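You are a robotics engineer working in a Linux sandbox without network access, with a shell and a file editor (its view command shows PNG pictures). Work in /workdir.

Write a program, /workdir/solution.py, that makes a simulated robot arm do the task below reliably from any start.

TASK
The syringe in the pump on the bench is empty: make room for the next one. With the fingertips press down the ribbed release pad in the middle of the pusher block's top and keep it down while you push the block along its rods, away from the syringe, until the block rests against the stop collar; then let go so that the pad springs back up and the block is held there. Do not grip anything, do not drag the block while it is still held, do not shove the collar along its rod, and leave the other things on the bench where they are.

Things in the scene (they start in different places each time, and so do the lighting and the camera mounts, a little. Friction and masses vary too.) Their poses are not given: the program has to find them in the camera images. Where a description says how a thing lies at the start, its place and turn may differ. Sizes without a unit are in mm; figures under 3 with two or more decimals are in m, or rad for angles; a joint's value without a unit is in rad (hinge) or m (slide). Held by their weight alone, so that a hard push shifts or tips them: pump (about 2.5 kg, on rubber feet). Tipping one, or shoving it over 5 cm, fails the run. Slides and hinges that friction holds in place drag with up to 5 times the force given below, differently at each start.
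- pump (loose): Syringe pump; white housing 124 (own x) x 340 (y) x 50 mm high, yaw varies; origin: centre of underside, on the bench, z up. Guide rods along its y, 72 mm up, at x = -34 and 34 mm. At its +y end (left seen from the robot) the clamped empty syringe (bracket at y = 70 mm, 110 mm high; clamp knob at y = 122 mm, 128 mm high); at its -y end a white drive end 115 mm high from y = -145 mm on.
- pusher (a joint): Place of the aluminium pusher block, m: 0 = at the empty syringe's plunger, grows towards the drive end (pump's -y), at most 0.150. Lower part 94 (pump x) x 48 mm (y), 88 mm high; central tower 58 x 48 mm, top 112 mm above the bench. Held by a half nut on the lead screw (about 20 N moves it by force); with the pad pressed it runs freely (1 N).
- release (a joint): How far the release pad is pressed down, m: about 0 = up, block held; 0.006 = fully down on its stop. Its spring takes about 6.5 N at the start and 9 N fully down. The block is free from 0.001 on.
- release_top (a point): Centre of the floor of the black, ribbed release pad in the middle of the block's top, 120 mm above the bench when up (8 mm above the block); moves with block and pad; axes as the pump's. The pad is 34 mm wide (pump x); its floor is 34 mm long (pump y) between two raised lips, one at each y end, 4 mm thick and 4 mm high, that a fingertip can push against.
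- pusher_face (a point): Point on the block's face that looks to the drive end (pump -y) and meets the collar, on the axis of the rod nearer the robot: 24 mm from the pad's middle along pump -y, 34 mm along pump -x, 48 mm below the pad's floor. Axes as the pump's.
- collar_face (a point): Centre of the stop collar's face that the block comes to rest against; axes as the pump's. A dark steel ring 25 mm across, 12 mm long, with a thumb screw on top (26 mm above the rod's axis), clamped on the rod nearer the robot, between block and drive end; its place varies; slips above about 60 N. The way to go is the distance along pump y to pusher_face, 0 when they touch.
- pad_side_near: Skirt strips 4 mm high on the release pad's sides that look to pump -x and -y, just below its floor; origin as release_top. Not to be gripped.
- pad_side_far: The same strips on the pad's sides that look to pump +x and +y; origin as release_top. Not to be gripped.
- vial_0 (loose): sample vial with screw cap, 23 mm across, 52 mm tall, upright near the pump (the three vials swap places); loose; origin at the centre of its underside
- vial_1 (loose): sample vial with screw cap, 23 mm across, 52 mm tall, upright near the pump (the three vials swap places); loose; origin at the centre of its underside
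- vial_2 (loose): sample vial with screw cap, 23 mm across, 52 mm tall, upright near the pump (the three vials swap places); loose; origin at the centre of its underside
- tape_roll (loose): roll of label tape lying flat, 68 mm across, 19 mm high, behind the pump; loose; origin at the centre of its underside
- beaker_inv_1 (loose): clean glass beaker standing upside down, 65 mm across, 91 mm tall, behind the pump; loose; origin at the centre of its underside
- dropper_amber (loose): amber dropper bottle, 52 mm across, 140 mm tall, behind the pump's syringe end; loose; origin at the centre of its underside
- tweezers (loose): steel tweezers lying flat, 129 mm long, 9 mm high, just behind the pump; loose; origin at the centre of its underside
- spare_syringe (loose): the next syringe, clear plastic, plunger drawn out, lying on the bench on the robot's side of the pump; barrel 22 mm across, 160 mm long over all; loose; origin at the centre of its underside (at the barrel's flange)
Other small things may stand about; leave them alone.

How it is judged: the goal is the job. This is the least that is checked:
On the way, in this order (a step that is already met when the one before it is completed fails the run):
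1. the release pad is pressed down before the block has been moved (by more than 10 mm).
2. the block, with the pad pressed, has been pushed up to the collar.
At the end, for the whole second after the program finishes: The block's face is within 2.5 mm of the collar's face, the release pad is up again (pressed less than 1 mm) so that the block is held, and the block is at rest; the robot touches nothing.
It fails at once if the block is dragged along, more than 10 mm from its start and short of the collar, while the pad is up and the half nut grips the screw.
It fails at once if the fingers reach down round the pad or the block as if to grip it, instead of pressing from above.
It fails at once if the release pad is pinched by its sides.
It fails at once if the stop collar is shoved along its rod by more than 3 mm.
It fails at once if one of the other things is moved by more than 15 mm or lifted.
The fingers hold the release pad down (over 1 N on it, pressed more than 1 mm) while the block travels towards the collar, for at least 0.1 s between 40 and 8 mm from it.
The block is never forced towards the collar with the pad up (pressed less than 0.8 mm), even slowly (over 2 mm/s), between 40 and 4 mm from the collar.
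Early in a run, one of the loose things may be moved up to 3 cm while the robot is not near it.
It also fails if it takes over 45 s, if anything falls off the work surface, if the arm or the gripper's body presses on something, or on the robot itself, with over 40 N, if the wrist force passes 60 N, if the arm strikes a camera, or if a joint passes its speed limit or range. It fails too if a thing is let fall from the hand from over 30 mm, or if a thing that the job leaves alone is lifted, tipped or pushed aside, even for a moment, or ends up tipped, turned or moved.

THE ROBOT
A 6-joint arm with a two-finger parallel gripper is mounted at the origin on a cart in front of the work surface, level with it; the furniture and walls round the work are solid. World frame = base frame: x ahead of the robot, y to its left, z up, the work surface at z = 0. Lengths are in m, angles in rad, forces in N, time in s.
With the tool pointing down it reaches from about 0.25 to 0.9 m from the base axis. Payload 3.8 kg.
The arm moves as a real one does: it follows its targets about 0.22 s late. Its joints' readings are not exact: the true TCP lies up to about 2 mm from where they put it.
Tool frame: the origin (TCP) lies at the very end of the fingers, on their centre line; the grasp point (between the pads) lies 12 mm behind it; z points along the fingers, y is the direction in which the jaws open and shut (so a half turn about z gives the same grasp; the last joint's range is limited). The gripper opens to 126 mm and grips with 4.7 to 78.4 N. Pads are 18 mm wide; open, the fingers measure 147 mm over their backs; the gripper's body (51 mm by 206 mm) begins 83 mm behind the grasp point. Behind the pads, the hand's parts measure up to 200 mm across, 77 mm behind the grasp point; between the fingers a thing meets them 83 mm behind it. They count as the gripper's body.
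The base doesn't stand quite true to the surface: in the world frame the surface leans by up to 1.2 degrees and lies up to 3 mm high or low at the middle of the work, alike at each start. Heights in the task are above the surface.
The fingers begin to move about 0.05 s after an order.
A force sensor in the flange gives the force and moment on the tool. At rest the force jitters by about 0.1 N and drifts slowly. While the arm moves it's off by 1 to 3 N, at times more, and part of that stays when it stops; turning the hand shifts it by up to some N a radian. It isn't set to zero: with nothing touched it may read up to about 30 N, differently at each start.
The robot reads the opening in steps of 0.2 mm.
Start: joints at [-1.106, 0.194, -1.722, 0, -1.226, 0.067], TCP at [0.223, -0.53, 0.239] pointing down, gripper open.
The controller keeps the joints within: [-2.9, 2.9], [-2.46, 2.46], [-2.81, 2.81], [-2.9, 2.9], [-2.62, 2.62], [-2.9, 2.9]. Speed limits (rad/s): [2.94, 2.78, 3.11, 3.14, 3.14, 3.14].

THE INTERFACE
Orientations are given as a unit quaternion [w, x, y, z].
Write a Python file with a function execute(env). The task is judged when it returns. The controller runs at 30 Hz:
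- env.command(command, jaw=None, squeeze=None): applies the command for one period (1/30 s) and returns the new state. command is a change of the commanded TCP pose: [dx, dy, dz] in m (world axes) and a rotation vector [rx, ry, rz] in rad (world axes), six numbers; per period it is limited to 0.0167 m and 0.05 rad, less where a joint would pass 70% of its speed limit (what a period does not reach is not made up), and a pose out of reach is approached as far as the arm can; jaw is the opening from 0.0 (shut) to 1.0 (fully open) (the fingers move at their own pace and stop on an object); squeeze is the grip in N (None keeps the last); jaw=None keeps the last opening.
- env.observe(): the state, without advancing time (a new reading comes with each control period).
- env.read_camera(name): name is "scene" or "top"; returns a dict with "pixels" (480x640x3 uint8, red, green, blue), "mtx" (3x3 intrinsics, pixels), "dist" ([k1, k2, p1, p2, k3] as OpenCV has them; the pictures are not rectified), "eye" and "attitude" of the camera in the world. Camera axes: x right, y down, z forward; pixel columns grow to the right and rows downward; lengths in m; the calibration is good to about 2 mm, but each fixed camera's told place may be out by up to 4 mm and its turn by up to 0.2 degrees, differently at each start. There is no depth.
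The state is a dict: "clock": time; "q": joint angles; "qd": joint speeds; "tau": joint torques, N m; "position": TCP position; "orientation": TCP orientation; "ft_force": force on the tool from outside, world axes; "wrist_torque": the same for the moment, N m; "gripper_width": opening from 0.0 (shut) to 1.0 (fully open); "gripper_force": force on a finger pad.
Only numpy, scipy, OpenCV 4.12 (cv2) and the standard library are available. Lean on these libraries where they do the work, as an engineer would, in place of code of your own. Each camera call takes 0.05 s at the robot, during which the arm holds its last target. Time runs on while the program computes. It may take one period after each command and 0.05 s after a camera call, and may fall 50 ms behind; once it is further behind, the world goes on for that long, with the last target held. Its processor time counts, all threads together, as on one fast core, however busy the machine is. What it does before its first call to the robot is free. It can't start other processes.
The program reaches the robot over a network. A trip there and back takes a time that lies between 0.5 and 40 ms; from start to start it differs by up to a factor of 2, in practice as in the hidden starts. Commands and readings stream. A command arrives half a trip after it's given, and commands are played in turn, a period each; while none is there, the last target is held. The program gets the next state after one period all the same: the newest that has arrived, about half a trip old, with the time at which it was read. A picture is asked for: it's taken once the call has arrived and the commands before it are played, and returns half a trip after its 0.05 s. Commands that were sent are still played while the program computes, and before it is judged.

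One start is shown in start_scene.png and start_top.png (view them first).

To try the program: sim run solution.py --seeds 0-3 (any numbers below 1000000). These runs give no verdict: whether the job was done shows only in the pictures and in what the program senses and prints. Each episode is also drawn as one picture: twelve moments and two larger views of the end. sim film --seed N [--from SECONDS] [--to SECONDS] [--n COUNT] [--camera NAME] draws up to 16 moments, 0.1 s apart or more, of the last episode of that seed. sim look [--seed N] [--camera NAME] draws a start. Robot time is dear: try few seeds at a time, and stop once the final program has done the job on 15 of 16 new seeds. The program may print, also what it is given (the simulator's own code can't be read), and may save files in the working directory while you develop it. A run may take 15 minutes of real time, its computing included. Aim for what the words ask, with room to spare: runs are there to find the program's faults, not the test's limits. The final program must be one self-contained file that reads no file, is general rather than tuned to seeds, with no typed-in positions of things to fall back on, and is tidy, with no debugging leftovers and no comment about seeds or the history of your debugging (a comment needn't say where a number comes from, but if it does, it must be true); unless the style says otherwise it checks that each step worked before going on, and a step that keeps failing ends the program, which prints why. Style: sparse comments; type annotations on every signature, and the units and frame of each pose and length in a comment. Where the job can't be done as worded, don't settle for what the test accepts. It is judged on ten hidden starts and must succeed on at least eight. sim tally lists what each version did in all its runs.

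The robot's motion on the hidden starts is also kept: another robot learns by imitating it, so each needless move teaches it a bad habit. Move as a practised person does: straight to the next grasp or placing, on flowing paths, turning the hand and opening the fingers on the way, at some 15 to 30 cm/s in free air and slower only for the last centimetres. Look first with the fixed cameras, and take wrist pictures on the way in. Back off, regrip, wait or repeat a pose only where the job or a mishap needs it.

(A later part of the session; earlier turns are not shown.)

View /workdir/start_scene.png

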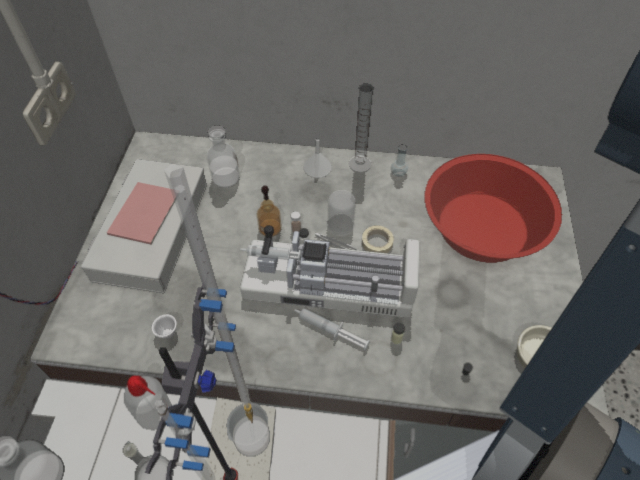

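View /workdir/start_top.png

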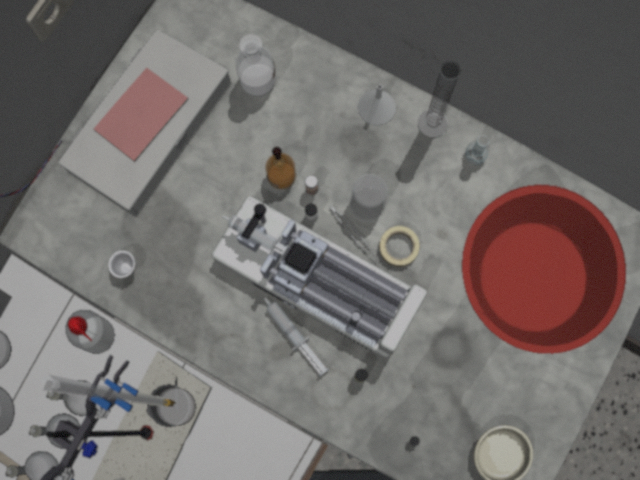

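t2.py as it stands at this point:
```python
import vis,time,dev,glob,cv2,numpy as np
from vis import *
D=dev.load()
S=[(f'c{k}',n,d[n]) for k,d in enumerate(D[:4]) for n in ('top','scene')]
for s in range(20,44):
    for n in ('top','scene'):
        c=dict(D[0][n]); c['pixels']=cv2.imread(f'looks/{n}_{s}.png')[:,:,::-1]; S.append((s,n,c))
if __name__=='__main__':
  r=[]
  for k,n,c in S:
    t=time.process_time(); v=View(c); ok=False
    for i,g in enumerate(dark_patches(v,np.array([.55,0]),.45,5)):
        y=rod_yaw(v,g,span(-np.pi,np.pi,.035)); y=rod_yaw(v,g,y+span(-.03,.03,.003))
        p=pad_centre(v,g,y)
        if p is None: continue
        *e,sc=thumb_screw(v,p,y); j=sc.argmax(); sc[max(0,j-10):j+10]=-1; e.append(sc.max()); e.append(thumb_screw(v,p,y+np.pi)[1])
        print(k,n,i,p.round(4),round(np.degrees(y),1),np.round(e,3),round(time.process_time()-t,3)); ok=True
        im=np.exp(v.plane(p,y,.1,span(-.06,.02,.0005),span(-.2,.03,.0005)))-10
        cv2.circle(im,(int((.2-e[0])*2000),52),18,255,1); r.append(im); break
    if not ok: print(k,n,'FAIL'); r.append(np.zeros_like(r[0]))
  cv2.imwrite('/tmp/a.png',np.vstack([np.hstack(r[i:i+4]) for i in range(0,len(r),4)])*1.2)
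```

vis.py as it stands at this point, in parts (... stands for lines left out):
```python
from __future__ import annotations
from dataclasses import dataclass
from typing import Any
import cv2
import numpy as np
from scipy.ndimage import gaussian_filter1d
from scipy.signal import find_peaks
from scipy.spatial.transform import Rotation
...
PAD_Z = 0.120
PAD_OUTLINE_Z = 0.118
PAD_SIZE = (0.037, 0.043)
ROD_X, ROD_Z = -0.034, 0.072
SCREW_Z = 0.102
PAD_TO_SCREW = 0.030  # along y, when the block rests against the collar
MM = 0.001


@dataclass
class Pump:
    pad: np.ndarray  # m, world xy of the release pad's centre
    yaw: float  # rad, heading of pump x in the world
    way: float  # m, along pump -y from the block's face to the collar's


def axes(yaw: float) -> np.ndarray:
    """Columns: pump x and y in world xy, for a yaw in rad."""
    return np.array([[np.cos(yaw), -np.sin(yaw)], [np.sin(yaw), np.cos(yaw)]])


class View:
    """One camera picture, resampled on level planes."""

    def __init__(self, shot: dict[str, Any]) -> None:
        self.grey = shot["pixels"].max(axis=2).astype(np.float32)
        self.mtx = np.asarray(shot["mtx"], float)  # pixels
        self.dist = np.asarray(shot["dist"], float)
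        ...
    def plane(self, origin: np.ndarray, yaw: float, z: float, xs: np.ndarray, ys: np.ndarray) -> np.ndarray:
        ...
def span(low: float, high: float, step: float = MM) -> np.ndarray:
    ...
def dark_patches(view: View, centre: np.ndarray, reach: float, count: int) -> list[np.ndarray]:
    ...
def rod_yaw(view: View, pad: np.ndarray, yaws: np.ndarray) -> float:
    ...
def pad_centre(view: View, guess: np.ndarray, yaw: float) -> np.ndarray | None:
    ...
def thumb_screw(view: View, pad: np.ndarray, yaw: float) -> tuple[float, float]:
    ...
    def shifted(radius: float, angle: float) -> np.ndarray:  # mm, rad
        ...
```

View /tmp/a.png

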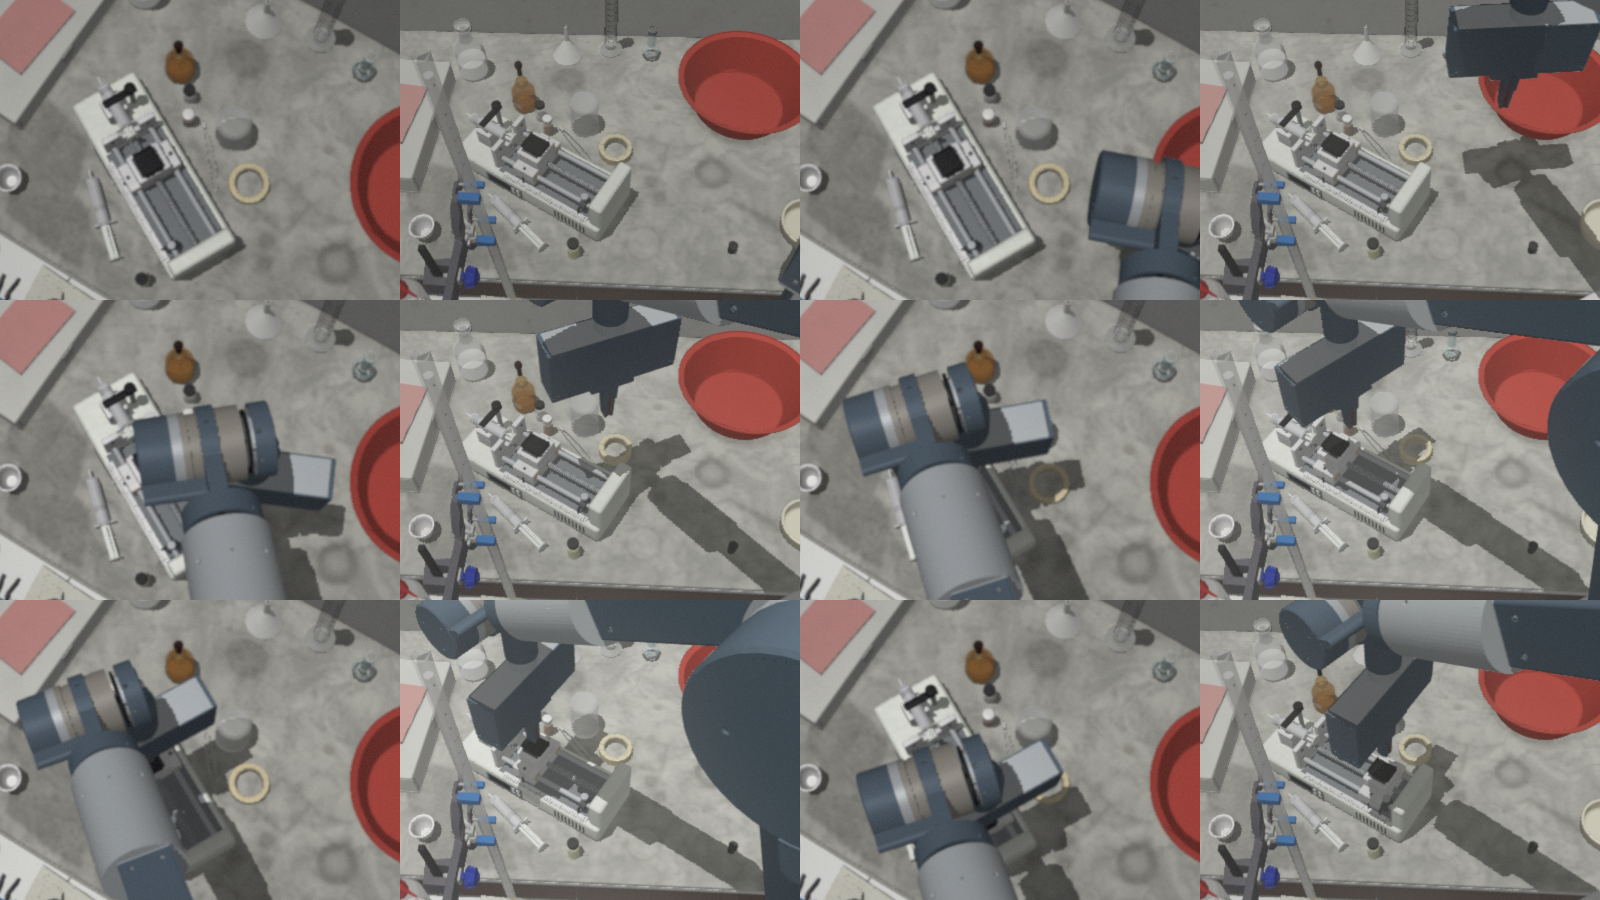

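```bash
cd /workdir; cat > t5.py <<'E'
import pickle,numpy as np,cv2
from scipy.optimize import least_squares
from scipy.spatial.transform import Rotation as Ro
np.set_printoptions(linewidth=220,precision=2,suppress=True)
d=pickle.load(open('data/exp.pkl','rb')); L=d['log']
Q=np.array([s['q'] for _,_,s in L]); P=np.array([s['position'] for _,_,s in L]); T=np.array([t for _,t,_ in L]); t=np.array([s['clock'] for _,_,s in L])
def fk(q,p):
    q=np.atleast_2d(q); a,h,l1,l2,l3,w,e=p
    t1=q[:,1]; t2=q[:,1]-q[:,2]; t3=t2-q[:,4]
    r=a+l1*np.sin(t1)+l2*np.sin(t2)+l3*np.sin(t3)+e*np.cos(t2); z=h+l1*np.cos(t1)+l2*np.cos(t2)+l3*np.cos(t3)-e*np.sin(t2)
    return np.c_[r*np.cos(q[:,0])-w*np.sin(q[:,0]),r*np.sin(q[:,0])+w*np.cos(q[:,0]),z]
r=least_squares(lambda p:(fk(Q,p)-P).ravel(),[0,.2,.5,.5,.3,0,0]); p=r.x; print(np.array(p)*1e3,abs(r.fun).max()*1e3)
if __name__=='__main__':
  off=fk([-1.106,.194,-1.722,0,-1.226,.067],p)[0]-P[0]; print(off*1e3)
  full=lambda x:np.array([x[0],x[1],x[2],0,x[1]-x[2]-np.pi,0])
  for i in list(range(0,110,5))+list(range(110,135,2))+list(range(135,228,12))+list(range(228,275,2))+list(range(275,370,10))+list(range(370,len(L),2)):
    x=least_squares(lambda x:(fk(full(x),p)[0]-T[i]-off)*1e3,Q[i,:3]).x; s=L[i][2]
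    print(i,L[i][0],round(t[i],2),'cmd',full(x)[[0,1,2,4]]*1e3,'err',(Q[i]-full(x))[[0,1,2,4]]*1e3,'qd',s['qd'][[0,1,2,4]]*1e3,'tau',s['tau'][[0,1,2,4]])
E
python3 t5.py
```

```text
[  0.05 309.34 459.83 515.64 347.65 -38.63  -0.  ] 0.4265726339442999
[ 0.25 -0.83  1.01]
0 fly 0.2 cmd [-1105.6    193.32 -1722.8  -1225.48] err [-0.2   0.91 -1.02 -0.22] qd [ 0.5  -1.26 -3.44  1.5 ] tau [  0.03 -34.76  23.28  -0.07]
5 fly 0.37 cmd [-1091.77   179.89 -1738.52 -1223.18] err [-14.04  14.34  14.7   -2.52] qd [-0.91  0.11 -1.75 -0.27] tau [  9.28 -48.12  18.7    0.09]
10 fly 0.53 cmd [-1058.47   149.42 -1773.58 -1218.59] err [-42.3   40.53  44.49  -7.08] qd [  91.26  -82.75 -104.46   -0.39] tau [ 28.99 -84.01   5.21   1.44]
15 fly 0.7 cmd [-1005.02   105.46 -1822.65 -1213.48] err [-69.63  59.14  64.59  -9.56] qd [ 217.52 -202.92 -223.45   44.02] tau [ 29.69 -76.94   8.21   2.62]
20 fly 0.87 cmd [ -929.88    52.61 -1879.31 -1209.67] err [-99.    72.2   78.23  -7.41] qd [ 330.23 -267.43 -288.94   29.31] tau [ 31.58 -72.17   8.2    2.69]
25 fly 1.03 cmd [ -831.5     -3.22 -1936.5  -1208.32] err [-132.67   79.58   83.17   -4.57] qd [ 450.43 -312.03 -332.05   20.57] tau [ 35.76 -68.82   9.     2.72]
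30 fly 1.2 cmd [ -709.69   -54.63 -1987.   -1209.23] err [-168.17   77.1    77.51   -1.25] qd [ 585.1  -324.57 -335.75   10.83] tau [ 39.38 -61.43  10.6    2.73]
35 fly 1.37 cmd [ -567.5    -93.21 -2024.2  -1210.6 ] err [-200.87   62.38   61.57    0.51] qd [ 725.29 -300.   -296.88    2.78] tau [ 41.84 -51.42  12.53   2.62]
40 fly 1.53 cmd [ -412.67  -111.32 -2043.18 -1209.74] err [-224.55   35.72   37.25   -0.35] qd [ 846.05 -225.22 -216.16   -1.24] tau [ 42.32 -40.49  14.5    2.17]
45 fly 1.7 cmd [ -256.88  -104.82 -2041.74 -1204.67] err [-232.94    0.9     8.04   -5.42] qd [ 914.61 -108.85 -110.57    0.71] tau [ 40.06 -30.75  16.25   2.62]
50 fly 1.87 cmd [ -112.18   -74.88 -2021.06 -1195.42] err [-223.58  -35.76  -21.53  -11.69] qd [919.43  -2.92   3.91  34.24] tau [35.69 -5.3  18.3   2.76]
55 fly 2.22 cmd [   13.     -27.37 -1985.29 -1183.68] err [-68.61 -38.31 -29.43  -6.55] qd [444.19 149.54 108.46  32.19] tau [-12.12 -10.23  28.32   2.55]
60 fly 2.38 cmd [  115.3     29.87 -1940.42 -1171.3 ] err [-120.96  -77.22  -61.02  -14.51] qd [334.24 143.42 114.07  40.08] tau [45.65 31.71 40.75  3.05]
65 fly 2.55 cmd [  195.28    89.49 -1892.94 -1159.16] err [-125.25  -97.41  -76.9   -17.22] qd [524.57 306.66 241.12  64.34] tau [31.02 23.89 37.85  2.91]
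70 fly 2.9 cmd [  255.51   145.9  -1848.64 -1147.05] err [-32.87 -41.95 -33.54  -6.3 ] qd [219.61 207.38 161.94  40.4 ] tau [  0.16 -21.33  28.17   2.62]
75 fly 3.07 cmd [  299.14   195.51 -1811.86 -1134.22] err [-53.46 -66.11 -50.22 -13.91] qd [143.39 168.04 142.76  43.98] tau [29.68 21.46 39.5   3.03]
80 fly 3.23 cmd [  329.29   236.47 -1785.05 -1120.07] err [-50.4  -66.53 -45.15 -17.7 ] qd [225.26 284.19 209.65  73.07] tau [21.64  4.01 32.9   2.86]
85 fly 3.58 cmd [  348.77   268.37 -1768.65 -1104.58] err [-10.81 -18.52 -11.04  -6.86] qd [ 74.99 119.72  63.16  47.73] tau [ 10.62 -26.09  29.78   2.65]
90 fly 3.75 cmd [  360.17   291.78 -1761.35 -1088.46] err [-14.73 -30.54 -12.08 -16.62] qd [43.84 67.81 40.45 57.62] tau [20.16  3.17 33.94  2.97]
95 fly 3.92 cmd [  365.86   307.89 -1760.55 -1073.15] err [-11.32 -28.75  -5.54 -19.63] qd [ 54.82 126.15  34.66  83.79] tau [17.17 -6.6  31.14  2.86]
100 fly 4.08 cmd [  368.02   318.06 -1763.06 -1060.48] err [ -5.68 -19.89   0.12 -17.8 ] qd [34.63 98.02  5.84 84.7 ] tau [ 15.88 -12.79  31.49   2.85]
105 fly 4.25 cmd [  368.49   323.43 -1765.82 -1052.34] err [ -2.15 -12.27   2.96 -12.47] qd [12.68 61.03 -1.68 72.6 ] tau [ 16.06 -13.57  27.12   2.84]
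110 hold 4.42 cmd [  368.51   324.72 -1766.69 -1050.18] err [-0.74 -5.89  3.83 -4.6 ] qd [ 5.18 33.02  1.95 44.89] tau [ 16.53 -13.96  17.99   2.81]
112 hold 4.48 cmd [  368.51   324.72 -1766.69 -1050.18] err [-0.53 -4.08  3.83 -2.  ] qd [ 4.05 21.88 -1.31 34.87] tau [ 16.7  -14.11  14.13   2.79]
114 hold 4.55 cmd [  368.51   324.72 -1766.69 -1050.18] err [-0.41 -2.92  3.83 -0.26] qd [ 1.23 12.63  2.22 22.66] tau [ 16.76 -13.78  10.49   2.81]
116 hold 4.62 cmd [  368.51   324.72 -1766.69 -1050.18] err [-0.33 -2.3   3.5   0.87] qd [ -0.27   8.61 -11.98  12.99] tau [ 16.84 -12.72   9.67   2.74]
118 hold 4.68 cmd [  368.51   324.72 -1766.69 -1050.18] err [-0.28 -1.99  2.21  1.45] qd [  2.76   2.74 -21.08   4.73] tau [ 16.87 -12.06  11.16   2.77]
120 hold 4.75 cmd [  368.51   324.72 -1766.69 -1050.18] err [-0.24 -1.81  0.81  1.76] qd [  2.42   3.51 -20.61   3.2 ] tau [ 16.88 -11.85  12.12   2.79]
122 hold 4.82 cmd [  368.51   324.72 -1766.69 -1050.18] err [-0.2  -1.68 -0.14  1.97] qd [ 0.33  3.1  -8.9   4.27] tau [ 16.83 -11.81  12.22   2.83]
124 hold 4.88 cmd [  368.51   324.72 -1766.69 -1050.18] err [-0.18 -1.57 -0.62  2.1 ] qd [-0.65  1.88 -2.33  0.22] tau [ 16.84 -11.76  11.86   2.8 ]
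126 down 5.13 cmd [  368.51   325.61 -1767.3  -1048.68] err [-0.13 -2.24 -0.52  0.75] qd [ 1.42  2.35 -0.82  2.1 ] tau [ 16.86 -11.66  11.47   2.8 ]
128 down 5.2 cmd [  368.51   326.49 -1767.91 -1047.19] err [-0.13 -3.08 -0.02 -0.67] qd [-0.09 -0.9  -5.19  4.61] tau [ 16.88 -10.81  11.27   2.83]
130 down 5.27 cmd [  368.51   327.38 -1768.52 -1045.69] err [-0.13 -3.77  0.41 -1.7 ] qd [-0.53  5.6  -2.44 10.96] tau [ 16.82 -10.13  11.06   2.78]
132 down 5.33 cmd [  368.51   328.27 -1769.13 -1044.19] err [-0.12 -4.2   0.66 -2.36] qd [-1.15  8.04 -5.62 16.94] tau [ 16.85 -10.2   11.07   2.83]
134 down 5.4 cmd [  368.51   329.16 -1769.74 -1042.69] err [-0.12 -4.4   0.75 -2.76] qd [-1.47 11.48 -7.93 14.81] tau [ 16.86 -10.58  11.19   2.78]
135 down 5.43 cmd [  368.51   329.61 -1770.04 -1041.94] err [-0.12 -4.44  0.75 -2.89] qd [ 0.37 13.32 -8.78 21.79] tau [ 16.82 -10.85  11.26   2.81]
147 down 5.83 cmd [  368.51   335.03 -1773.6  -1032.96] err [-0.12 -4.58  0.76 -3.28] qd [ -0.01   9.13 -11.44  21.43] tau [ 16.82 -11.42  11.23   2.82]
159 down 6.23 cmd [  368.51   340.53 -1777.07 -1023.99] err [-0.12 -4.66  0.71 -3.27] qd [-2.01 13.84 -7.93 21.97] tau [ 16.81 -11.54  11.12   2.79]
171 down 6.63 cmd [  368.51   346.12 -1780.44 -1015.03] err [-0.12 -4.72  0.64 -3.26] qd [ 1.44 15.28 -7.75 25.51] tau [ 16.82 -11.73  11.04   2.79]
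183 down 7.03 cmd [  368.51   351.79 -1783.71 -1006.09] err [-0.12 -4.84  0.73 -3.49] qd [ 0.63 12.25 -1.48 15.91] tau [ 16.87 -10.87  10.28   3.03]
195 down 7.43 cmd [  368.51   353.94 -1784.92 -1002.74] err [-0.12 -3.2   0.14 -0.67] qd [ 0.92  5.67 -3.47 11.07] tau [16.83 -8.9   8.9   3.34]
207 down 7.83 cmd [  368.51   356.1  -1786.11  -999.39] err [-0.13 -3.22  0.25 -0.47] qd [ 1.58  5.28  0.24 10.3 ] tau [16.79 -8.32  8.48  3.3 ]
219 hold2 8.23 cmd [  368.51   357.91 -1787.09  -996.59] err [-0.11 -3.35  0.66  0.02] qd [3.15 1.43 2.76 5.67] tau [16.85 -4.44  7.08  3.37]
228 hold2 8.53 cmd [  368.51   357.91 -1787.09  -996.59] err [-0.09 -3.13  0.77  1.24] qd [-4.41  0.47 -4.29  1.83] tau [16.79 -2.24  6.19  3.45]
230 push 8.6 cmd [  368.11   355.1  -1790.8   -995.69] err [ 0.31 -0.31  4.49  0.4 ] qd [2.15 1.29 1.27 0.06] tau [16.8  -2.22  6.14  3.48]
232 push 8.67 cmd [  367.3    349.47 -1798.22  -993.9 ] err [ 1.12  5.32 11.9  -1.34] qd [ 0.72 -0.76  4.02  0.57] tau [16.59 -4.48  5.09  3.46]
234 push 8.73 cmd [  366.48   343.84 -1805.6   -992.15] err [ 1.94 10.93 19.19 -2.76] qd [-2.37 -5.74 -9.51 15.97] tau [ 14.93 -19.71  -0.02   3.4 ]
236 push 8.8 cmd [  365.66   338.07 -1812.89  -990.64] err [ 2.78 16.47 25.45 -2.69] qd [ -0.5   -4.4  -17.92  30.57] tau [ 12.55 -43.16  -5.67   2.83]
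238 push 8.87 cmd [  364.82   332.09 -1820.04  -989.47] err [ 3.61 21.39 30.8  -1.67] qd [ -0.18 -33.08 -41.82  31.66] tau [  9.7  -50.41 -13.49   2.25]
240 push 8.93 cmd [  363.98   326.1  -1827.16  -988.33] err [ 4.39 24.03 33.52 -0.99] qd [ -2.03 -63.72 -86.11  23.73] tau [  6.67 -48.43 -12.24   2.07]
242 push 9.0 cmd [  363.13   320.1  -1834.26  -987.23] err [ 5.15 25.18 34.02 -0.27] qd [  -1.13  -79.37 -108.43   27.59] tau [  3.49 -45.45  -9.81   1.71]
244 push 9.07 cmd [  362.27   314.1  -1841.33  -986.16] err [ 5.92 25.71 33.79  0.64] qd [  -0.41  -83.69 -111.6    28.11] tau [  0.3  -44.76  -8.39   1.27]
246 push 9.13 cmd [  361.4    308.1  -1848.38  -985.12] err [ 6.71 26.16 33.43  1.51] qd [   3.37  -85.84 -111.23   24.48] tau [ -3.02 -46.22  -7.46   0.88]
248 push 9.2 cmd [  360.53   302.08 -1855.4   -984.12] err [ 7.59 26.53 33.21  1.88] qd [   3.04  -83.85 -108.26   19.24] tau [ -6.37 -46.73  -7.38   0.88]
250 push 9.27 cmd [  359.64   296.06 -1862.39  -983.15] err [ 8.14 26.82 32.97  1.95] qd [  -9.41  -89.   -110.66   13.06] tau [ -4.79 -47.33  -6.84   0.94]
252 push 9.33 cmd [  358.75   290.08 -1869.39  -982.12] err [ 8.24 27.07 32.53  1.87] qd [ -10.44  -86.71 -109.69   13.93] tau [ -4.24 -48.74  -5.45   1.01]
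254 push 9.4 cmd [  357.84   284.15 -1876.39  -981.06] err [ 8.3  27.27 32.08  1.76] qd [ -11.69  -86.91 -113.66   16.67] tau [ -4.42 -49.55  -4.71   1.04]
256 push 9.47 cmd [  356.93   278.24 -1883.38  -979.97] err [ 8.4  27.43 31.67  1.61] qd [ -11.17  -87.51 -110.62   15.65] tau [ -4.95 -50.35  -3.95   1.07]
258 push 9.53 cmd [  356.     272.38 -1890.38  -978.83] err [ 8.55 27.53 31.29  1.42] qd [ -11.38  -87.2  -114.04   13.11] tau [ -5.47 -51.14  -3.21   1.11]
260 push 9.6 cmd [  355.07   266.56 -1897.38  -977.66] err [ 8.7  27.6  30.96  1.22] qd [  -7.18  -85.68 -112.44   16.55] tau [ -5.88 -51.79  -2.54   1.15]
262 push 9.67 cmd [  354.12   260.75 -1904.36  -976.48] err [ 8.85 27.68 30.64  1.06] qd [ -11.24  -85.88 -108.77   13.32] tau [ -6.3  -52.35  -1.93   1.19]
264 push 9.73 cmd [  353.17   254.97 -1911.35  -975.27] err [ 8.99 27.73 30.35  0.9 ] qd [ -11.34  -89.16 -109.25   16.61] tau [ -6.66 -52.84  -1.38   1.21]
266 push 9.8 cmd [  352.2    249.22 -1918.33  -974.04] err [ 9.12 27.77 30.09  0.75] qd [ -12.93  -86.34 -107.76   14.3 ] tau [ -6.96 -53.23  -0.94   1.25]
268 push 9.87 cmd [  351.23   243.49 -1925.3   -972.8 ] err [ 9.31 27.83 29.79  0.55] qd [  -8.23  -84.08 -119.93    8.88] tau [ -7.69 -53.68  -0.43   1.36]
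270 push 9.93 cmd [  350.24   237.98 -1932.38  -971.24] err [10.03 28.12 28.58 -0.96] qd [  -4.87  -79.46 -122.35    1.11] tau [-13.   -59.54   4.66   2.2 ]
272 push 10.0 cmd [  349.25   232.36 -1939.37  -969.87] err [10.34 28.14 28.29 -0.88] qd [ -10.73  -87.26 -103.76   38.71] tau [-10.87 -56.02   2.29   1.56]
274 push 10.07 cmd [  348.24   226.79 -1946.38  -968.42] err [10.43 28.06 28.32 -0.71] qd [ -13.32  -82.82 -105.25   15.68] tau [-11.12 -56.92   2.73   1.67]
275 push 10.1 cmd [  347.73   224.03 -1949.89  -967.67] err [10.48 28.05 28.26 -0.92] qd [ -16.84  -82.21 -107.37   17.37] tau [-11.16 -57.29   3.11   1.71]
285 push 10.43 cmd [  342.49   196.19 -1984.63  -960.78] err [10.75 27.99 27.93 -0.79] qd [-16.54 -84.44 -99.35  19.47] tau [-11.22 -55.39   2.81   1.67]
295 push 10.77 cmd [  339.64   181.66 -2002.51  -957.42] err [ 8.58 15.51 12.63  2.03] qd [-11.72 -63.52 -74.37  14.98] tau [-10.7  -46.7    5.44   1.76]
305 push 11.1 cmd [  338.52   176.2  -2009.43  -955.96] err [ 7.74 10.95  7.4   3.06] qd [ -1.15 -17.15 -21.9    4.44] tau [-11.38 -50.45   3.06   1.71]
315 push 11.43 cmd [  337.39   170.6  -2016.26  -954.73] err [ 7.75 10.77  7.24  3.28] qd [ -6.   -14.81 -16.7    2.93] tau [-11.47 -49.89   2.64   1.71]
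325 push 11.77 cmd [  336.25   164.91 -2023.02  -953.66] err [ 7.78 10.8   7.23  3.41] qd [ -4.11 -15.66 -21.99   2.82] tau [-11.59 -49.49   2.52   1.69]
335 push 12.1 cmd [  335.09   159.2  -2029.77  -952.63] err [ 7.8  10.8   7.19  3.41] qd [ -4.1  -16.09 -20.29   2.27] tau [-11.66 -49.24   2.6    1.66]
345 push 12.43 cmd [  333.92   153.86 -2036.69  -951.04] err [ 8.52 10.75  7.96  6.06] qd [  1.2  -15.53 -18.44  -1.  ] tau [-15.31 -50.49   1.15  -0.12]
355 push 12.77 cmd [  332.73   148.76 -2043.73  -949.1 ] err [ 9.71 10.49  8.59  6.78] qd [ -0.79 -17.44 -22.92   3.56] tau [-19.88 -49.17  -0.21  -0.62]
365 hold3 13.1 cmd [  332.14   146.14 -2047.2   -948.26] err [9.03 7.86 5.8  8.39] qd [ -1.24 -11.04 -12.2   -5.35] tau [-17.84 -46.51  -0.81  -0.95]
370 hold3 13.27 cmd [  332.14   146.14 -2047.2   -948.26] err [8.72 6.62 4.32 8.58] qd [-1.63 -4.52 -3.92  2.67] tau [-17.68 -46.74  -1.05  -0.86]
372 hold3 13.33 cmd [  332.14   146.14 -2047.2   -948.26] err [8.67 6.48 4.19 8.58] qd [-3.41 -0.92 -1.95  1.09] tau [-17.77 -47.03  -1.16  -0.83]
374 up 13.4 cmd [  332.14   144.43 -2046.32  -950.85] err [ 8.65  8.13  3.23 11.15] qd [-0.82  0.29 -0.94  0.34] tau [-17.77 -47.17  -1.19  -0.82]
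376 up 13.47 cmd [  332.14   142.72 -2045.43  -953.44] err [ 8.64  9.76  2.28 13.76] qd [-1.79 -4.99  1.22  0.08] tau [-17.8  -48.74  -0.9   -1.  ]
378 up 13.53 cmd [  332.14   141.03 -2044.53  -956.03] err [ 8.61 11.19  1.21 16.21] qd [  1.33  -2.72  -0.44 -10.46] tau [-17.47 -51.05   0.21  -1.64]
380 up 13.6 cmd [  332.14   139.34 -2043.63  -958.62] err [ 8.55 12.25  0.21 18.72] qd [  0.32 -10.21  -0.42   0.04] tau [-17.27 -52.55   1.84  -2.64]
382 up 13.67 cmd [  332.14   137.66 -2042.72  -961.21] err [ 8.52 12.88 -0.8  21.17] qd [  1.5  -16.9   -4.77  -5.25] tau [-17.31 -52.61   3.7   -3.87]
384 up 13.73 cmd [  332.14   135.99 -2041.81  -963.8 ] err [ 8.51 13.21 -1.69 22.97] qd [  1.33 -22.6    1.73 -18.13] tau [-17.33 -52.53   5.77  -4.45]
386 up 13.8 cmd [  332.14   134.32 -2040.89  -966.38] err [ 8.51 13.32 -2.57 24.42] qd [  1.45 -24.66   1.3  -19.95] tau [-17.37 -51.72   7.93  -5.18]
388 up2 13.87 cmd [  332.14   129.36 -2038.09  -974.14] err [ 8.5  16.62 -5.36 30.37] qd [ -0.83 -25.15   1.79 -39.63] tau [-17.33 -51.27  10.15  -5.37]
390 up2 13.93 cmd [  332.14   121.24 -2033.3   -987.06] err [  8.49  23.07 -10.17  40.62] qd [  0.01 -24.06   0.55 -48.33] tau [-17.36 -53.43  12.97  -5.33]
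392 up2 14.0 cmd [  332.14   113.29 -2028.35  -999.95] err [  8.49  28.79 -14.98  50.5 ] qd [  1.91 -46.26  -0.2  -34.55] tau [-17.38 -59.95  18.97  -6.71]
394 up2 14.07 cmd [  332.14   105.52 -2023.24 -1012.83] err [  8.5   32.77 -19.82  59.31] qd [  -0.64  -69.77    8.91 -119.37] tau [-17.38 -61.98  24.26  -8.06]
396 up2 14.13 cmd [  332.14    97.93 -2017.98 -1025.68] err [  8.49  35.22 -24.27  59.71] qd [  -0.87  -83.71   21.91 -210.25] tau [-17.39 -65.32  31.27  -5.23]
398 up2 14.2 cmd [  332.14    90.51 -2012.56 -1038.52] err [  8.48  36.27 -27.7   57.63] qd [  -0.05 -103.99   46.9  -261.43] tau [-19.68 -66.23  35.29  -2.89]
400 up2 14.27 cmd [  332.14    83.28 -2006.99 -1051.32] err [  7.77  35.54 -28.94  55.08] qd [ -19.08 -133.67   86.96 -211.38] tau [-18.78 -66.77  36.76  -2.89]
402 up2 14.33 cmd [  332.14    76.22 -2001.27 -1064.1 ] err [  6.07  33.06 -27.73  54.03] qd [ -28.14 -147.94  116.01 -205.56] tau [-16.8 -60.7  33.8  -3. ]
404 up2 14.4 cmd [  332.14    69.34 -1995.4  -1076.86] err [  4.2   29.98 -25.75  53.02] qd [ -27.16 -147.73  114.28 -208.62] tau [-15.66 -55.29  31.34  -3.01]
406 up2 14.47 cmd [  332.14    62.64 -1989.37 -1089.58] err [  2.61  27.24 -24.44  52.1 ] qd [ -24.94 -137.78  107.33 -206.55] tau [-15.17 -52.77  30.84  -3.01]
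408 end 14.53 cmd [  332.14    59.36 -1986.3  -1095.93] err [  1.44  21.99 -21.02  44.94] qd [ -14.59 -120.9    91.77 -200.76] tau [-15.13 -52.52  31.69  -3.  ]
410 end 14.6 cmd [  332.14    59.36 -1986.3  -1095.93] err [  0.66  14.3  -15.02  31.67] qd [ -10.22 -111.33   81.33 -190.  ] tau [-15.23 -51.06  31.97  -2.88]
412 end 14.67 cmd [  332.14    59.36 -1986.3  -1095.93] err [ 0.2   7.73 -9.56 20.61] qd [  -2.34  -82.11   73.84 -139.02] tau [-15.45 -44.64  29.93  -2.69]
414 end 14.73 cmd [  332.14    59.36 -1986.3  -1095.93] err [-0.05  3.21 -5.6  13.26] qd [  0.4  -51.74  45.89 -86.15] tau [-15.57 -42.99  29.08  -2.79]
416 end 14.8 cmd [  332.14    59.36 -1986.3  -1095.93] err [-0.17  0.82 -3.52  8.6 ] qd [ -3.04 -21.88  20.92 -55.62] tau [-15.78 -45.59  30.07  -2.74]
```

```bash
cd /workdir; cat > solution.py <<'E'
"""Press a syringe pump's release pad with the shut fingertips and slide its pusher block to the stop collar."""
from __future__ import annotations

from dataclasses import dataclass, replace
from typing import Any

import cv2
import numpy as np
from scipy.interpolate import BPoly
from scipy.ndimage import gaussian_filter1d
from scipy.signal import find_peaks
from scipy.spatial.transform import Rotation

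MM = 0.001  # m
DT = 1 / 30  # s
UP = np.array([0.0, 0.0, 1.0])  # world
ATTEMPTS = 3

# The pump: m, pump axes, heights above the bench.
PAD_Z = 0.120
PAD_OUTLINE_Z = 0.118
PAD_SIZE = (0.037, 0.043)
ROD_X, ROD_Z = -0.034, 0.072
SCREW_Z = 0.102
PAD_TO_SCREW = 0.030  # along -y, with the block against the collar

# The arm.
FRONT, FRONT_REACH = np.array([0.5, 0.0]), 0.5  # m, world xy: middle and half side of the area ahead of the base
SHOULDER_Z = 0.309  # m, world
BASE_SLACK, SHOULDER_SLACK = 0.0075, 0.008  # rad lost to friction when the joint reverses during a contact
LAG = 7  # periods

# The motion.
FREE_SPEED, TOUCH_SPEED, PUSH_SPEED, CREEP_SPEED = 0.28, 0.015, 0.08, 0.010  # m/s
FREE_ACCEL, BRAKE, PUSH_ACCEL = 0.6, 0.3, 0.15  # m/s^2
HOVER, DEPTH = 0.008, 0.004  # m, world z: above and below the pad's rest height
CLEAR_Z = 0.22  # m, world: from here up the hand does not hide the pad from the scene camera
TOUCH_FORCE, STOP_FORCE, JAM_FORCE = 3.0, 3.5, 14.0  # N


class StepFailed(Exception):
    pass


@dataclass
class Pump:
    pad: np.ndarray  # m, world xy of the release pad's centre
    yaw: float  # rad, heading of pump x in the world
    way: float  # m, along pump -y from the block's face to the collar's
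    scene_offset: np.ndarray  # m, world xy: to be added to a place seen by the scene camera alone


def axes(yaw: float) -> np.ndarray:
    """Columns: pump x and y in world xy, for a yaw in rad."""
    return np.array([[np.cos(yaw), -np.sin(yaw)], [np.sin(yaw), np.cos(yaw)]])


def span(low: float, high: float, step: float = MM) -> np.ndarray:
    """Even samples from low to high (m or rad)."""
    return np.arange(low, high + step / 2, step)


def wrap(angle: float, period: float = 2 * np.pi) -> float:
    """The equivalent angle (rad) nearest zero."""
    return (angle + period / 2) % period - period / 2


def ease(share: float) -> float:
    share = float(np.clip(share, 0, 1))
    return share * share * (3 - 2 * share)


class View:
    """One camera picture, resampled on level planes."""

    def __init__(self, shot: dict[str, Any]) -> None:
        self.grey = np.maximum.reduce(cv2.split(shot["pixels"])).astype(np.float32)
        self.mtx = np.asarray(shot["mtx"], float)  # pixels
        self.dist = np.asarray(shot["dist"], float)
        self.eye = np.asarray(shot["eye"], float)  # m, world
        self.rot = Rotation.from_quat(shot["attitude"], scalar_first=True).as_matrix()  # camera to world

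    def plane(self, origin: np.ndarray, yaw: float, z: float, xs: np.ndarray, ys: np.ndarray) -> np.ndarray:
        """Log brightness [x, y] at world height z (m) on a grid (m) about origin (m, world xy), turned by yaw (rad)."""
        turn = axes(yaw)
        grid = np.zeros((3, 3))  # takes (column, row, 1) to the ray from the eye: m, world axes
        grid[:2, 0] = turn[:, 1] * (ys[1] - ys[0])
        grid[:2, 1] = turn[:, 0] * (xs[1] - xs[0])
        grid[:, 2] = np.append(origin + turn @ (xs[0], ys[0]), z) - self.eye
        u, v = cv2.initUndistortRectifyMap(
            self.mtx, self.dist, np.linalg.inv(self.rot.T @ grid), np.eye(3), (len(ys), len(xs)), cv2.CV_32FC1)
        return np.log(10 + cv2.remap(self.grey, u, v, cv2.INTER_LINEAR, borderMode=cv2.BORDER_REPLICATE))


def dark_patches(view: View, centre: np.ndarray, reach: float) -> list[np.ndarray]:
    """World xy (m) of the darkest pad-sized patches within reach (m) of centre (m, world xy), best first."""
    s = span(-reach, reach, 3 * MM)
    image = view.plane(centre, 0.0, PAD_Z, s, s)
    inner, outer = (cv2.getStructuringElement(cv2.MORPH_ELLIPSE, (n, n)) for n in (9, 19))
    score = cv2.blur(cv2.morphologyEx(image, cv2.MORPH_CLOSE, outer) - cv2.dilate(image, inner), (3, 3))
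    found = []
    for _ in range(4):
        _, best, _, (j, i) = cv2.minMaxLoc(score)
        if best < 0.25:
            break
        found.append(centre + (s[i], s[j]))
        cv2.circle(score, (j, i), 12, 0, -1)
    return found


def rod_yaw(view: View, pad: np.ndarray, guess: float, spread: float) -> float:
    """The world yaw within spread of guess (all rad) at which the rods beyond the pad (m, world xy) line up best."""
    xs, ys = span(-0.07, 0.07, 1.5 * MM), span(-0.135, -0.035, 4 * MM)  # m, pump axes from the pad

    def sharpness(yaw: float) -> float:  # rad, world
        return float(np.square(np.diff(np.exp(view.plane(pad, yaw, ROD_Z, xs, ys)).mean(axis=1))).sum())

    coarse = max(guess + span(-spread, spread, 0.035), key=sharpness)
    return float(max(coarse + span(-0.03, 0.03, 0.003), key=sharpness))


def pad_centre(view: View, guess: np.ndarray, yaw: float) -> np.ndarray | None:
    """Centre of the pad's outline near guess (both m, world xy) at a world yaw (rad); None if there is none."""
    s = span(-0.036, 0.036, MM / 2)
    image = view.plane(guess, yaw, PAD_OUTLINE_Z, s, s)
    core = np.abs(s) < 0.010
    offset = []  # m, pump axes
    for profile, size in zip((image[:, core].mean(axis=1), image[core].mean(axis=0)), PAD_SIZE):
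        rise = gaussian_filter1d(profile, 1.5, order=1) * np.sign(s)
        edges = find_peaks(rise, height=0.02)[0]
        pairs = [(rise[i] * rise[j], (s[i] + s[j]) / 2) for i in edges for j in edges
                 if s[i] < 0 < s[j] and abs(s[j] - s[i] - size) < 0.0065]
        if not pairs:
            return None
        offset.append(max(pairs)[1])
    return guess + axes(yaw) @ offset


def thumb_screw(view: View, pad: np.ndarray, yaw: float) -> tuple[float, float]:
    """Contrast of the collar's bright screw head, and its distance (m, along pump -y) from the pad (m, world xy)."""
    xs, ys = ROD_X + span(-0.014, 0.014), span(-0.180, -0.045)  # m, pump axes from the pad
    image = view.plane(pad, yaw, SCREW_Z, xs, ys)

    def shifted(radius: float, angle: float) -> np.ndarray:  # mm, rad in the image
        shift = np.array([[1, 0, radius * np.cos(angle)], [0, 1, radius * np.sin(angle)]])
        return cv2.warpAffine(image, shift, image.shape[::-1], borderMode=cv2.BORDER_REPLICATE)

    rims = [shifted(4.5, angle) - shifted(9.0, angle) for angle in np.arange(16) * np.pi / 8]
    score = np.clip(np.minimum(rims[:8], rims[8:]), -0.3, 0.4).mean(axis=0)[10:-10, 10:-10].max(axis=0)
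    return float(score.max()), float(-ys[10 + score.argmax()])


def sight(view: View) -> tuple[float, Pump] | None:
    """The pump as one camera sees it, with the contrast of its collar's screw."""
    for patch in dark_patches(view, FRONT, FRONT_REACH):
        yaw = rod_yaw(view, patch, 0.0, np.pi)
        pad = pad_centre(view, patch, yaw)
        if pad is not None:
            contrast, distance = thumb_screw(view, pad, yaw)
            if contrast > 0.12:
                return contrast, Pump(pad, yaw, distance - PAD_TO_SCREW, np.zeros(2))
    return None


def find_pump(env: Any) -> Pump:
    """Average the two fixed cameras, whose mounting errors are independent."""
    for attempt in range(ATTEMPTS):
        top, scene = (sight(View(env.read_camera(name))) for name in ("top", "scene"))
        if top and scene:
            (_, other), (_, best) = sorted((top, scene), key=lambda seen: seen[0])
            turn = wrap(other.yaw - best.yaw)
            if np.linalg.norm(other.pad - best.pad) < 0.02 and abs(turn) < 0.05:
                pad = (best.pad + other.pad) / 2
                way = (best.way + other.way) / 2 if abs(best.way - other.way) < 0.007 else best.way
                return Pump(pad, best.yaw + turn / 2, way, pad - scene[1].pad)
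        if (top or scene) and attempt == ATTEMPTS - 1:
            return (top or scene)[1]
    raise StepFailed("neither camera shows the pump's pad, rods and collar")


def follow_pump(env: Any, pump: Pump) -> Pump:
    """The pump after a fresh look, in case it has been moved."""
    view = View(env.read_camera("scene"))
    for patch in dark_patches(view, pump.pad - pump.scene_offset, 0.075):
        yaw = rod_yaw(view, patch, pump.yaw, 0.35)
        pad = pad_centre(view, patch, yaw)
        if pad is not None:
            pad = pad + pump.scene_offset
            moved = np.linalg.norm(pad - pump.pad) > 0.0025 or abs(yaw - pump.yaw) > 0.03
            return replace(pump, pad=pad, yaw=yaw) if moved else pump
    return pump


def follow_block(env: Any, pump: Pump) -> Pump | None:
    """The pump with its block where the scene camera now shows it; None if the pad is hidden."""
    view = View(env.read_camera("scene"))
    side, back = axes(pump.yaw).T  # world xy
    for patch in dark_patches(view, pump.pad - back * pump.way / 2, 0.12):
        pad = pad_centre(view, patch, pump.yaw)
        if pad is not None:
            shift = pad + pump.scene_offset - pump.pad  # m, world xy
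            if abs(shift @ side) < 0.012 and shift @ back < 0.01:
                return replace(pump, pad=pump.pad + shift, way=pump.way + shift @ back)
    return None


class Arm:
    """Streams targets for the shut, downward-pointing hand."""

    def __init__(self, env: Any) -> None:
        self.env = env
        self.states = [env.observe()]
        self.targets = [self.position] * (LAG + 1)  # m, world
        tool_x = Rotation.from_quat(self.states[0]["orientation"], scalar_first=True).as_matrix()[:, 0]
        self.heading = float(np.arctan2(tool_x[1], tool_x[0]))  # rad, of tool x in the world
        self.slack = np.zeros(6)  # m and rad, world: sent on top of the target
        self.zero = self.states[0]["ft_force"]  # N, world

    @property
    def position(self) -> np.ndarray:  # m, world
        return np.array(self.states[-1]["position"])

    @property
    def target(self) -> np.ndarray:  # m, world
        return self.targets[-1]

    @property
    def bound_for(self) -> np.ndarray:
        """Where the TCP will be (m, world) once it has caught up with the targets sent."""
        return self.position + self.target - self.targets[-1 - LAG]

    @property
    def force(self) -> np.ndarray:  # N, world
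        return self.states[-1]["ft_force"] - self.zero

    def tare(self) -> None:
        self.zero = np.median([state["ft_force"] for state in self.states[-7:]], axis=0)

    def move(self, target: np.ndarray, heading: float | None = None, slack: np.ndarray | None = None) -> None:
        """One period towards target (m, world) and heading (rad, world); slack is a twist (m and rad, world)."""
        heading = self.heading if heading is None else heading
        slack = self.slack if slack is None else slack
        step = np.r_[target - self.target, 0, 0, heading - self.heading] + slack - self.slack
        self.states.append(self.env.command(step, jaw=0.0, squeeze=30.0))
        self.targets.append(target)
        self.heading, self.slack = heading, slack

    def slack_for(self, direction: np.ndarray) -> np.ndarray:
        """Twist (m and rad, world) that takes up the slack of base and shoulder for a level push along direction."""
        base = self.states[-1]["q"][0]
        outward, sideways = np.array([np.cos(base), np.sin(base), 0]), np.array([-np.sin(base), np.cos(base), 0])
        # Coming in and down leaves both joints loaded in their positive sense.
        spin = (UP * BASE_SLACK * np.clip(8 * direction @ sideways, -1, 0)
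                + sideways * SHOULDER_SLACK * np.clip(8 * direction @ outward, -1, 0))
        return np.r_[np.cross(spin, self.position - SHOULDER_Z * UP), spin]


def approach(arm: Arm, pump: Pump) -> Pump:
    """Swing in and down to just above the pad, looking once more on the way."""
    start, heading, slack = arm.target, arm.heading, arm.slack
    above, end = np.append(pump.pad, max(start[2], CLEAR_Z)), np.append(pump.pad, PAD_Z + HOVER)  # m, world
    path = BPoly(np.array([start, (start + above) / 2, above, end])[:, None], [0, 1])(np.linspace(0, 1, 400))
    lengths = np.r_[0, np.cumsum(np.linalg.norm(np.diff(path, axis=0), axis=1))]  # m
    # The jaws lie across the pump, so that the tips' narrower side goes between the pad's lips.
    bearing = np.arctan2(pump.pad[1], pump.pad[0])  # rad, world
    turn = bearing + wrap(pump.yaw + np.pi / 2 - bearing, np.pi) - heading
    look_at, aligned_at = 0.14, 0.02  # m of path left
    seen = None if lengths[-1] > 2 * look_at else pump
    done = speed = 0.0  # m, m/s
    while done < lengths[-1]:
        left = lengths[-1] - done
        if seen is None and left < look_at:
            seen = follow_pump(arm.env, pump)
        speed = min(speed + FREE_ACCEL * DT, FREE_SPEED, np.sqrt(TOUCH_SPEED**2 + 2 * BRAKE * max(left - 0.002, 0)))
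        done += speed * DT
        point = np.array([np.interp(done, lengths, column) for column in path.T])  # m, world
        share = ease(done / (lengths[-1] - aligned_at))
        blend, now = ease((look_at - left) / (look_at - aligned_at)), seen or pump
        arm.move(point + blend * np.append(now.pad - pump.pad, 0),
                 heading + share * turn + blend * (now.yaw - pump.yaw), slack * (1 - share))
    return seen


def press(arm: Arm) -> float:
    """Press the pad most of the way down, short of its hard stop; returns the height (m, world) of the first touch."""
    arm.tare()
    touch = None
    for _ in range(round(3 / DT)):
        load, height = arm.force[2], arm.position[2]  # N; m, world
        if load > JAM_FORCE and (touch is None or touch - height < DEPTH / 2):
            raise StepFailed("the fingertips met something rigid instead of the pad")
        if load < TOUCH_FORCE:
            touch = None
            if height < PAD_Z - 0.007:
                raise StepFailed("the fingertips found no pad")
        elif touch is None:
            touch = height
        elif touch - height > DEPTH - MM:
            return touch
        drop = TOUCH_SPEED * DT if touch is None else 0.2 * (arm.bound_for[2] - touch + DEPTH)  # m
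        arm.move(arm.target - UP * np.clip(drop, 0, TOUCH_SPEED * DT))
    raise StepFailed("the pad did not go down")


def push(arm: Arm, pump: Pump, touch: float) -> None:
    """Slide the block until the collar is felt, keeping the pad down; touch is the pad's rest height (m, world)."""
    side, ahead = np.append(axes(pump.yaw)[:, 0], 0), np.append(-axes(pump.yaw)[:, 1], 0)  # world
    line = np.append(arm.position[:2], touch - DEPTH)  # m, world: where the fingertips' track begins
    slack = arm.slack_for(ahead)
    drags: list[float] = []  # N
    speed = 0.0  # m/s
    for period in range(round(8 / DT)):
        left = pump.way - (arm.position - line) @ ahead  # m
        drag, load = -arm.force @ ahead, arm.force[2]
        drags.append(drag)
        if left > 0.006 or period < 5:
            running = np.median(drags[-12:])
        elif min(drags[-2:]) > running + STOP_FORCE or drag > JAM_FORCE:
            return
        if drag > JAM_FORCE:
            raise StepFailed(f"the block stuck {left / MM:.0f} mm before the collar")
        if load < 1.5:
            raise StepFailed("the fingertips lost the pad")
        if left < -0.025:
            break
        # The bench is not quite level: yield at the pad's stop, and follow the pad down if it eases.
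        line[2] += 0.1 * MM * (int(load > 12.0) - int(load < 5.5))
        line += side * 0.01 * MM * np.clip(arm.force @ side, -5, 5)
        error = line - arm.bound_for  # m, world
        room = max(pump.way + error @ ahead - 0.006, 0)  # m
        speed = min(speed + PUSH_ACCEL * DT, PUSH_SPEED, np.sqrt(CREEP_SPEED**2 + 2 * PUSH_ACCEL * room))
        correction = 0.15 * (error - ahead * (error @ ahead))
        arm.move(arm.target + ahead * speed * DT + correction, slack=slack * min((period + 1) / 3, 1))
    raise StepFailed("the block never met the collar")


def lift(arm: Arm) -> None:
    """Let the pad rise under the fingertips, then rise clear of the pump."""
    start = arm.target[2]  # m, world
    speed = 0.0  # m/s
    while (left := CLEAR_Z - arm.target[2]) > 1e-6:
        limit = 0.03 if arm.target[2] - start < DEPTH + 2 * MM else FREE_SPEED
        speed = min(speed + FREE_ACCEL * DT, limit, np.sqrt(2 * FREE_ACCEL * left), left / DT)
        arm.move(arm.target + UP * speed * DT)
    for _ in range(LAG - 2):
        arm.move(arm.target)


def execute(env: Any) -> None:
    try:
        pump = find_pump(env)
    except StepFailed as reason:
        print(f"Stopped: {reason}.")
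        return
    arm = Arm(env)
    for _ in range(ATTEMPTS):
        pump = approach(arm, pump)
        fault = None
        try:
            push(arm, pump, press(arm))
        except StepFailed as reason:
            fault = str(reason)
        lift(arm)
        seen = follow_block(env, pump)
        if fault is None and (seen is None or seen.way < 0.005):
            print("The block rests against the collar" + (" (felt and seen)." if seen else " (felt, but not seen)."))
            return
        fault = fault or f"the block stands {seen.way / MM:.0f} mm short of the collar"
        print(f"Attempt failed: {fault}.")
        if seen is None:
            print("Stopped: the pad is not in sight for another attempt.")
            return
        pump = seen
    print(f"Stopped after {ATTEMPTS} attempts: {fault}.")
E
cat > wrap.py <<'E'

import pickle as _pk
_execute=execute
class _Env:
    def __init__(s,e): s.e=e; s.log=[]; s.shots=[]; s.ph='start'; s.info={}
    def observe(s): return s.e.observe()
    def command(s,c,**k):
        st=s.e.command(c,**k); s.log.append((s.ph,np.array(c),st)); return st
    def read_camera(s,n):
        c=s.e.read_camera(n); s.shots.append((n,len(s.log),c)); return c
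def execute(env):
    e=_Env(env); g=globals()
    for n in ('find_pump','follow_pump','follow_block','approach','press','push','lift'):
        def w(*a,_f=g.setdefault('_o'+n,g[n]),_n=n):
            if not _n.startswith('f'): e.ph=_n
            r=_f(*a); e.info.setdefault(_n,[]).append(vars(r) if isinstance(r,Pump) else r)
            if _n=='press': e.info['zero']=a[0].zero
            return r
        g[n]=w
    _execute(e)
    key=f"{e.shots[0][2]['eye'][0]*1e6:.0f}"
    print('KEY',key)
    _pk.dump(dict(log=e.log,shots=e.shots,info=e.info),open(f'data/r{key}.pkl','wb'))
E
cat > show.py <<'E'
import pickle,sys,numpy as np
from solution import axes
np.set_printoptions(linewidth=200,precision=2,suppress=True)
d=pickle.load(open(f'data/r{sys.argv[1]}.pkl','rb')); I=d['info']; print({k:v for k,v in I.items()})
p=I['approach'][0]; A=np.eye(3);A[:2,:2]=axes(p['yaw']); o=np.r_[p['pad'],.12]; L=d['log']
T=L[0][2]['position']+np.cumsum([c[:3] for _,c,_ in L],0); step=int(sys.argv[2]) if len(sys.argv)>2 else 1
for i,(ph,c,s) in enumerate(L):
    if i%(4 if ph=='approach' else step) and not ph=='lift': continue
    if ph=='lift' and s['position'][2]>.15: continue
    v=np.linalg.norm(s['position']-L[i-1][2]['position'])/max(s['clock']-L[i-1][2]['clock'],1e-3)
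    print(i,ph,round(s['clock'],2),(T[i]-o)@A*1e3,(s['position']-o)@A*1e3,(s['ft_force']-I['zero'])@A,round(v*1e3))
E
cat > t6.py <<'E'
from t2 import S
import solution as so, numpy as np,time
for k,n,c in S:
    t=time.process_time(); r=so.sight(so.View(c)); print(k,n,r and (round(r[0],2),r[1].pad.round(4),round(np.degrees(r[1].yaw),1),round(r[1].way,3)),round(time.process_time()-t,3))
E
python3 t6.py
```

```text
c0 top (0.23, array([0.5917, 0.142 ]), np.float64(-33.4), 0.093) 0.055
c0 scene (0.29, array([0.5931, 0.1454]), np.float64(-33.1), 0.092) 0.05
c1 top (0.26, array([0.4841, 0.1744]), np.float64(-16.9), 0.085) 0.051
c1 scene (0.34, array([0.4864, 0.1716]), np.float64(-16.7), 0.082) 0.052
c2 top (0.28, array([0.5496, 0.1236]), np.float64(-55.8), 0.094) 0.051
c2 scene (0.26, array([0.5431, 0.1289]), np.float64(-56.4), 0.095) 0.051
c3 top (0.31, array([0.5719, 0.1779]), np.float64(-59.5), 0.1) 0.05
c3 scene (0.23, array([0.5641, 0.1796]), np.float64(-59.7), 0.102) 0.05
20 top (0.32, array([0.5771, 0.1697]), np.float64(-36.0), 0.062) 0.052
20 scene (0.39, array([0.5688, 0.1579]), np.float64(-35.1), 0.062) 0.053
21 top (0.28, array([0.5598, 0.2075]), np.float64(-57.5), 0.109) 0.052
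21 scene (0.35, array([0.5801, 0.184 ]), np.float64(-56.7), 0.109) 0.05
22 top (0.32, array([0.5862, 0.1223]), np.float64(-32.6), 0.114) 0.049
22 scene (0.4, array([0.5978, 0.128 ]), np.float64(-29.1), 0.112) 0.048
23 top (0.32, array([0.6638, 0.1476]), np.float64(-52.0), 0.101) 0.048
23 scene (0.29, array([0.6846, 0.1256]), np.float64(-55.2), 0.105) 0.05
24 top (0.23, array([0.6127, 0.097 ]), np.float64(-37.8), 0.088) 0.048
24 scene (0.38, array([0.5809, 0.1288]), np.float64(-33.1), 0.084) 0.046
25 top (0.27, array([0.6101, 0.092 ]), np.float64(-38.9), 0.081) 0.046
25 scene (0.29, array([0.5831, 0.0697]), np.float64(-43.3), 0.078) 0.046
26 top (0.28, array([0.5051, 0.1453]), np.float64(-30.7), 0.077) 0.046
26 scene (0.33, array([0.5136, 0.1468]), np.float64(-22.9), 0.076) 0.047
27 top (0.27, array([0.5688, 0.127 ]), np.float64(-44.5), 0.088) 0.047
27 scene (0.33, array([0.5658, 0.1133]), np.float64(-43.1), 0.089) 0.047
28 top (0.3, array([0.6499, 0.2048]), np.float64(-54.8), 0.09) 0.047
28 scene (0.35, array([0.6423, 0.1927]), np.float64(-54.4), 0.084) 0.047
29 top (0.27, array([0.5995, 0.1242]), np.float64(-49.7), 0.066) 0.047
29 scene (0.36, array([0.5992, 0.1527]), np.float64(-42.9), 0.064) 0.048
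30 top (0.33, array([0.5757, 0.1317]), np.float64(-34.5), 0.1) 0.048
30 scene (0.38, array([0.5691, 0.1555]), np.float64(-31.3), 0.095) 0.048
31 top (0.31, array([0.5083, 0.1674]), np.float64(-34.9), 0.051) 0.048
31 scene (0.39, array([0.5177, 0.1595]), np.float64(-39.8), 0.052) 0.048
32 top (0.27, array([0.6283, 0.0899]), np.float64(-42.7), 0.108) 0.049
32 scene (0.37, array([0.6222, 0.1036]), np.float64(-42.3), 0.107) 0.049
33 top (0.3, array([0.5746, 0.1461]), np.float64(-54.5), 0.074) 0.049
33 scene (0.34, array([0.5938, 0.1685]), np.float64(-45.0), 0.072) 0.049
34 top (0.29, array([0.6299, 0.1399]), np.float64(-29.4), 0.104) 0.05
34 scene (0.36, array([0.6057, 0.1369]), np.float64(-29.9), 0.102) 0.049
35 top (0.26, array([0.4718, 0.1469]), np.float64(-15.9), 0.066) 0.049
35 scene (0.32, array([0.4988, 0.1593]), np.float64(-11.2), 0.065) 0.049
36 top (0.3, array([0.5167, 0.0947]), np.float64(-44.8), 0.079) 0.049
36 scene (0.38, array([0.5464, 0.1261]), np.float64(-38.5), 0.08) 0.043
37 top (0.28, array([0.5444, 0.206 ]), np.float64(-27.8), 0.087) 0.042
37 scene (0.32, array([0.5592, 0.21  ]), np.float64(-29.6), 0.085) 0.047
38 top (0.24, array([0.5524, 0.1579]), np.float64(-37.1), 0.045) 0.047
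38 scene (0.36, array([0.5642, 0.1691]), np.float64(-26.4), 0.041) 0.047
39 top (0.29, array([0.6309, 0.0491]), np.float64(-50.8), 0.1) 0.047
39 scene None 0.166
40 top (0.31, array([0.5797, 0.0859]), np.float64(-65.7), 0.106) 0.047
40 scene (0.32, array([0.5987, 0.1044]), np.float64(-54.8), 0.108) 0.049
41 top (0.32, array([0.5096, 0.2016]), np.float64(-23.2), 0.065) 0.047
41 scene (0.37, array([0.5373, 0.2098]), np.float64(-21.1), 0.063) 0.048
42 top (0.27, array([0.6086, 0.1894]), np.float64(-32.6), 0.128) 0.043
42 scene (0.36, array([0.6334, 0.207 ]), np.float64(-24.3), 0.125) 0.043
43 top (0.3, array([0.4838, 0.0572]), np.float64(-21.2), 0.063) 0.043
43 scene (0.3, array([0.4735, 0.0478]), np.float64(-21.2), 0.065) 0.041
```

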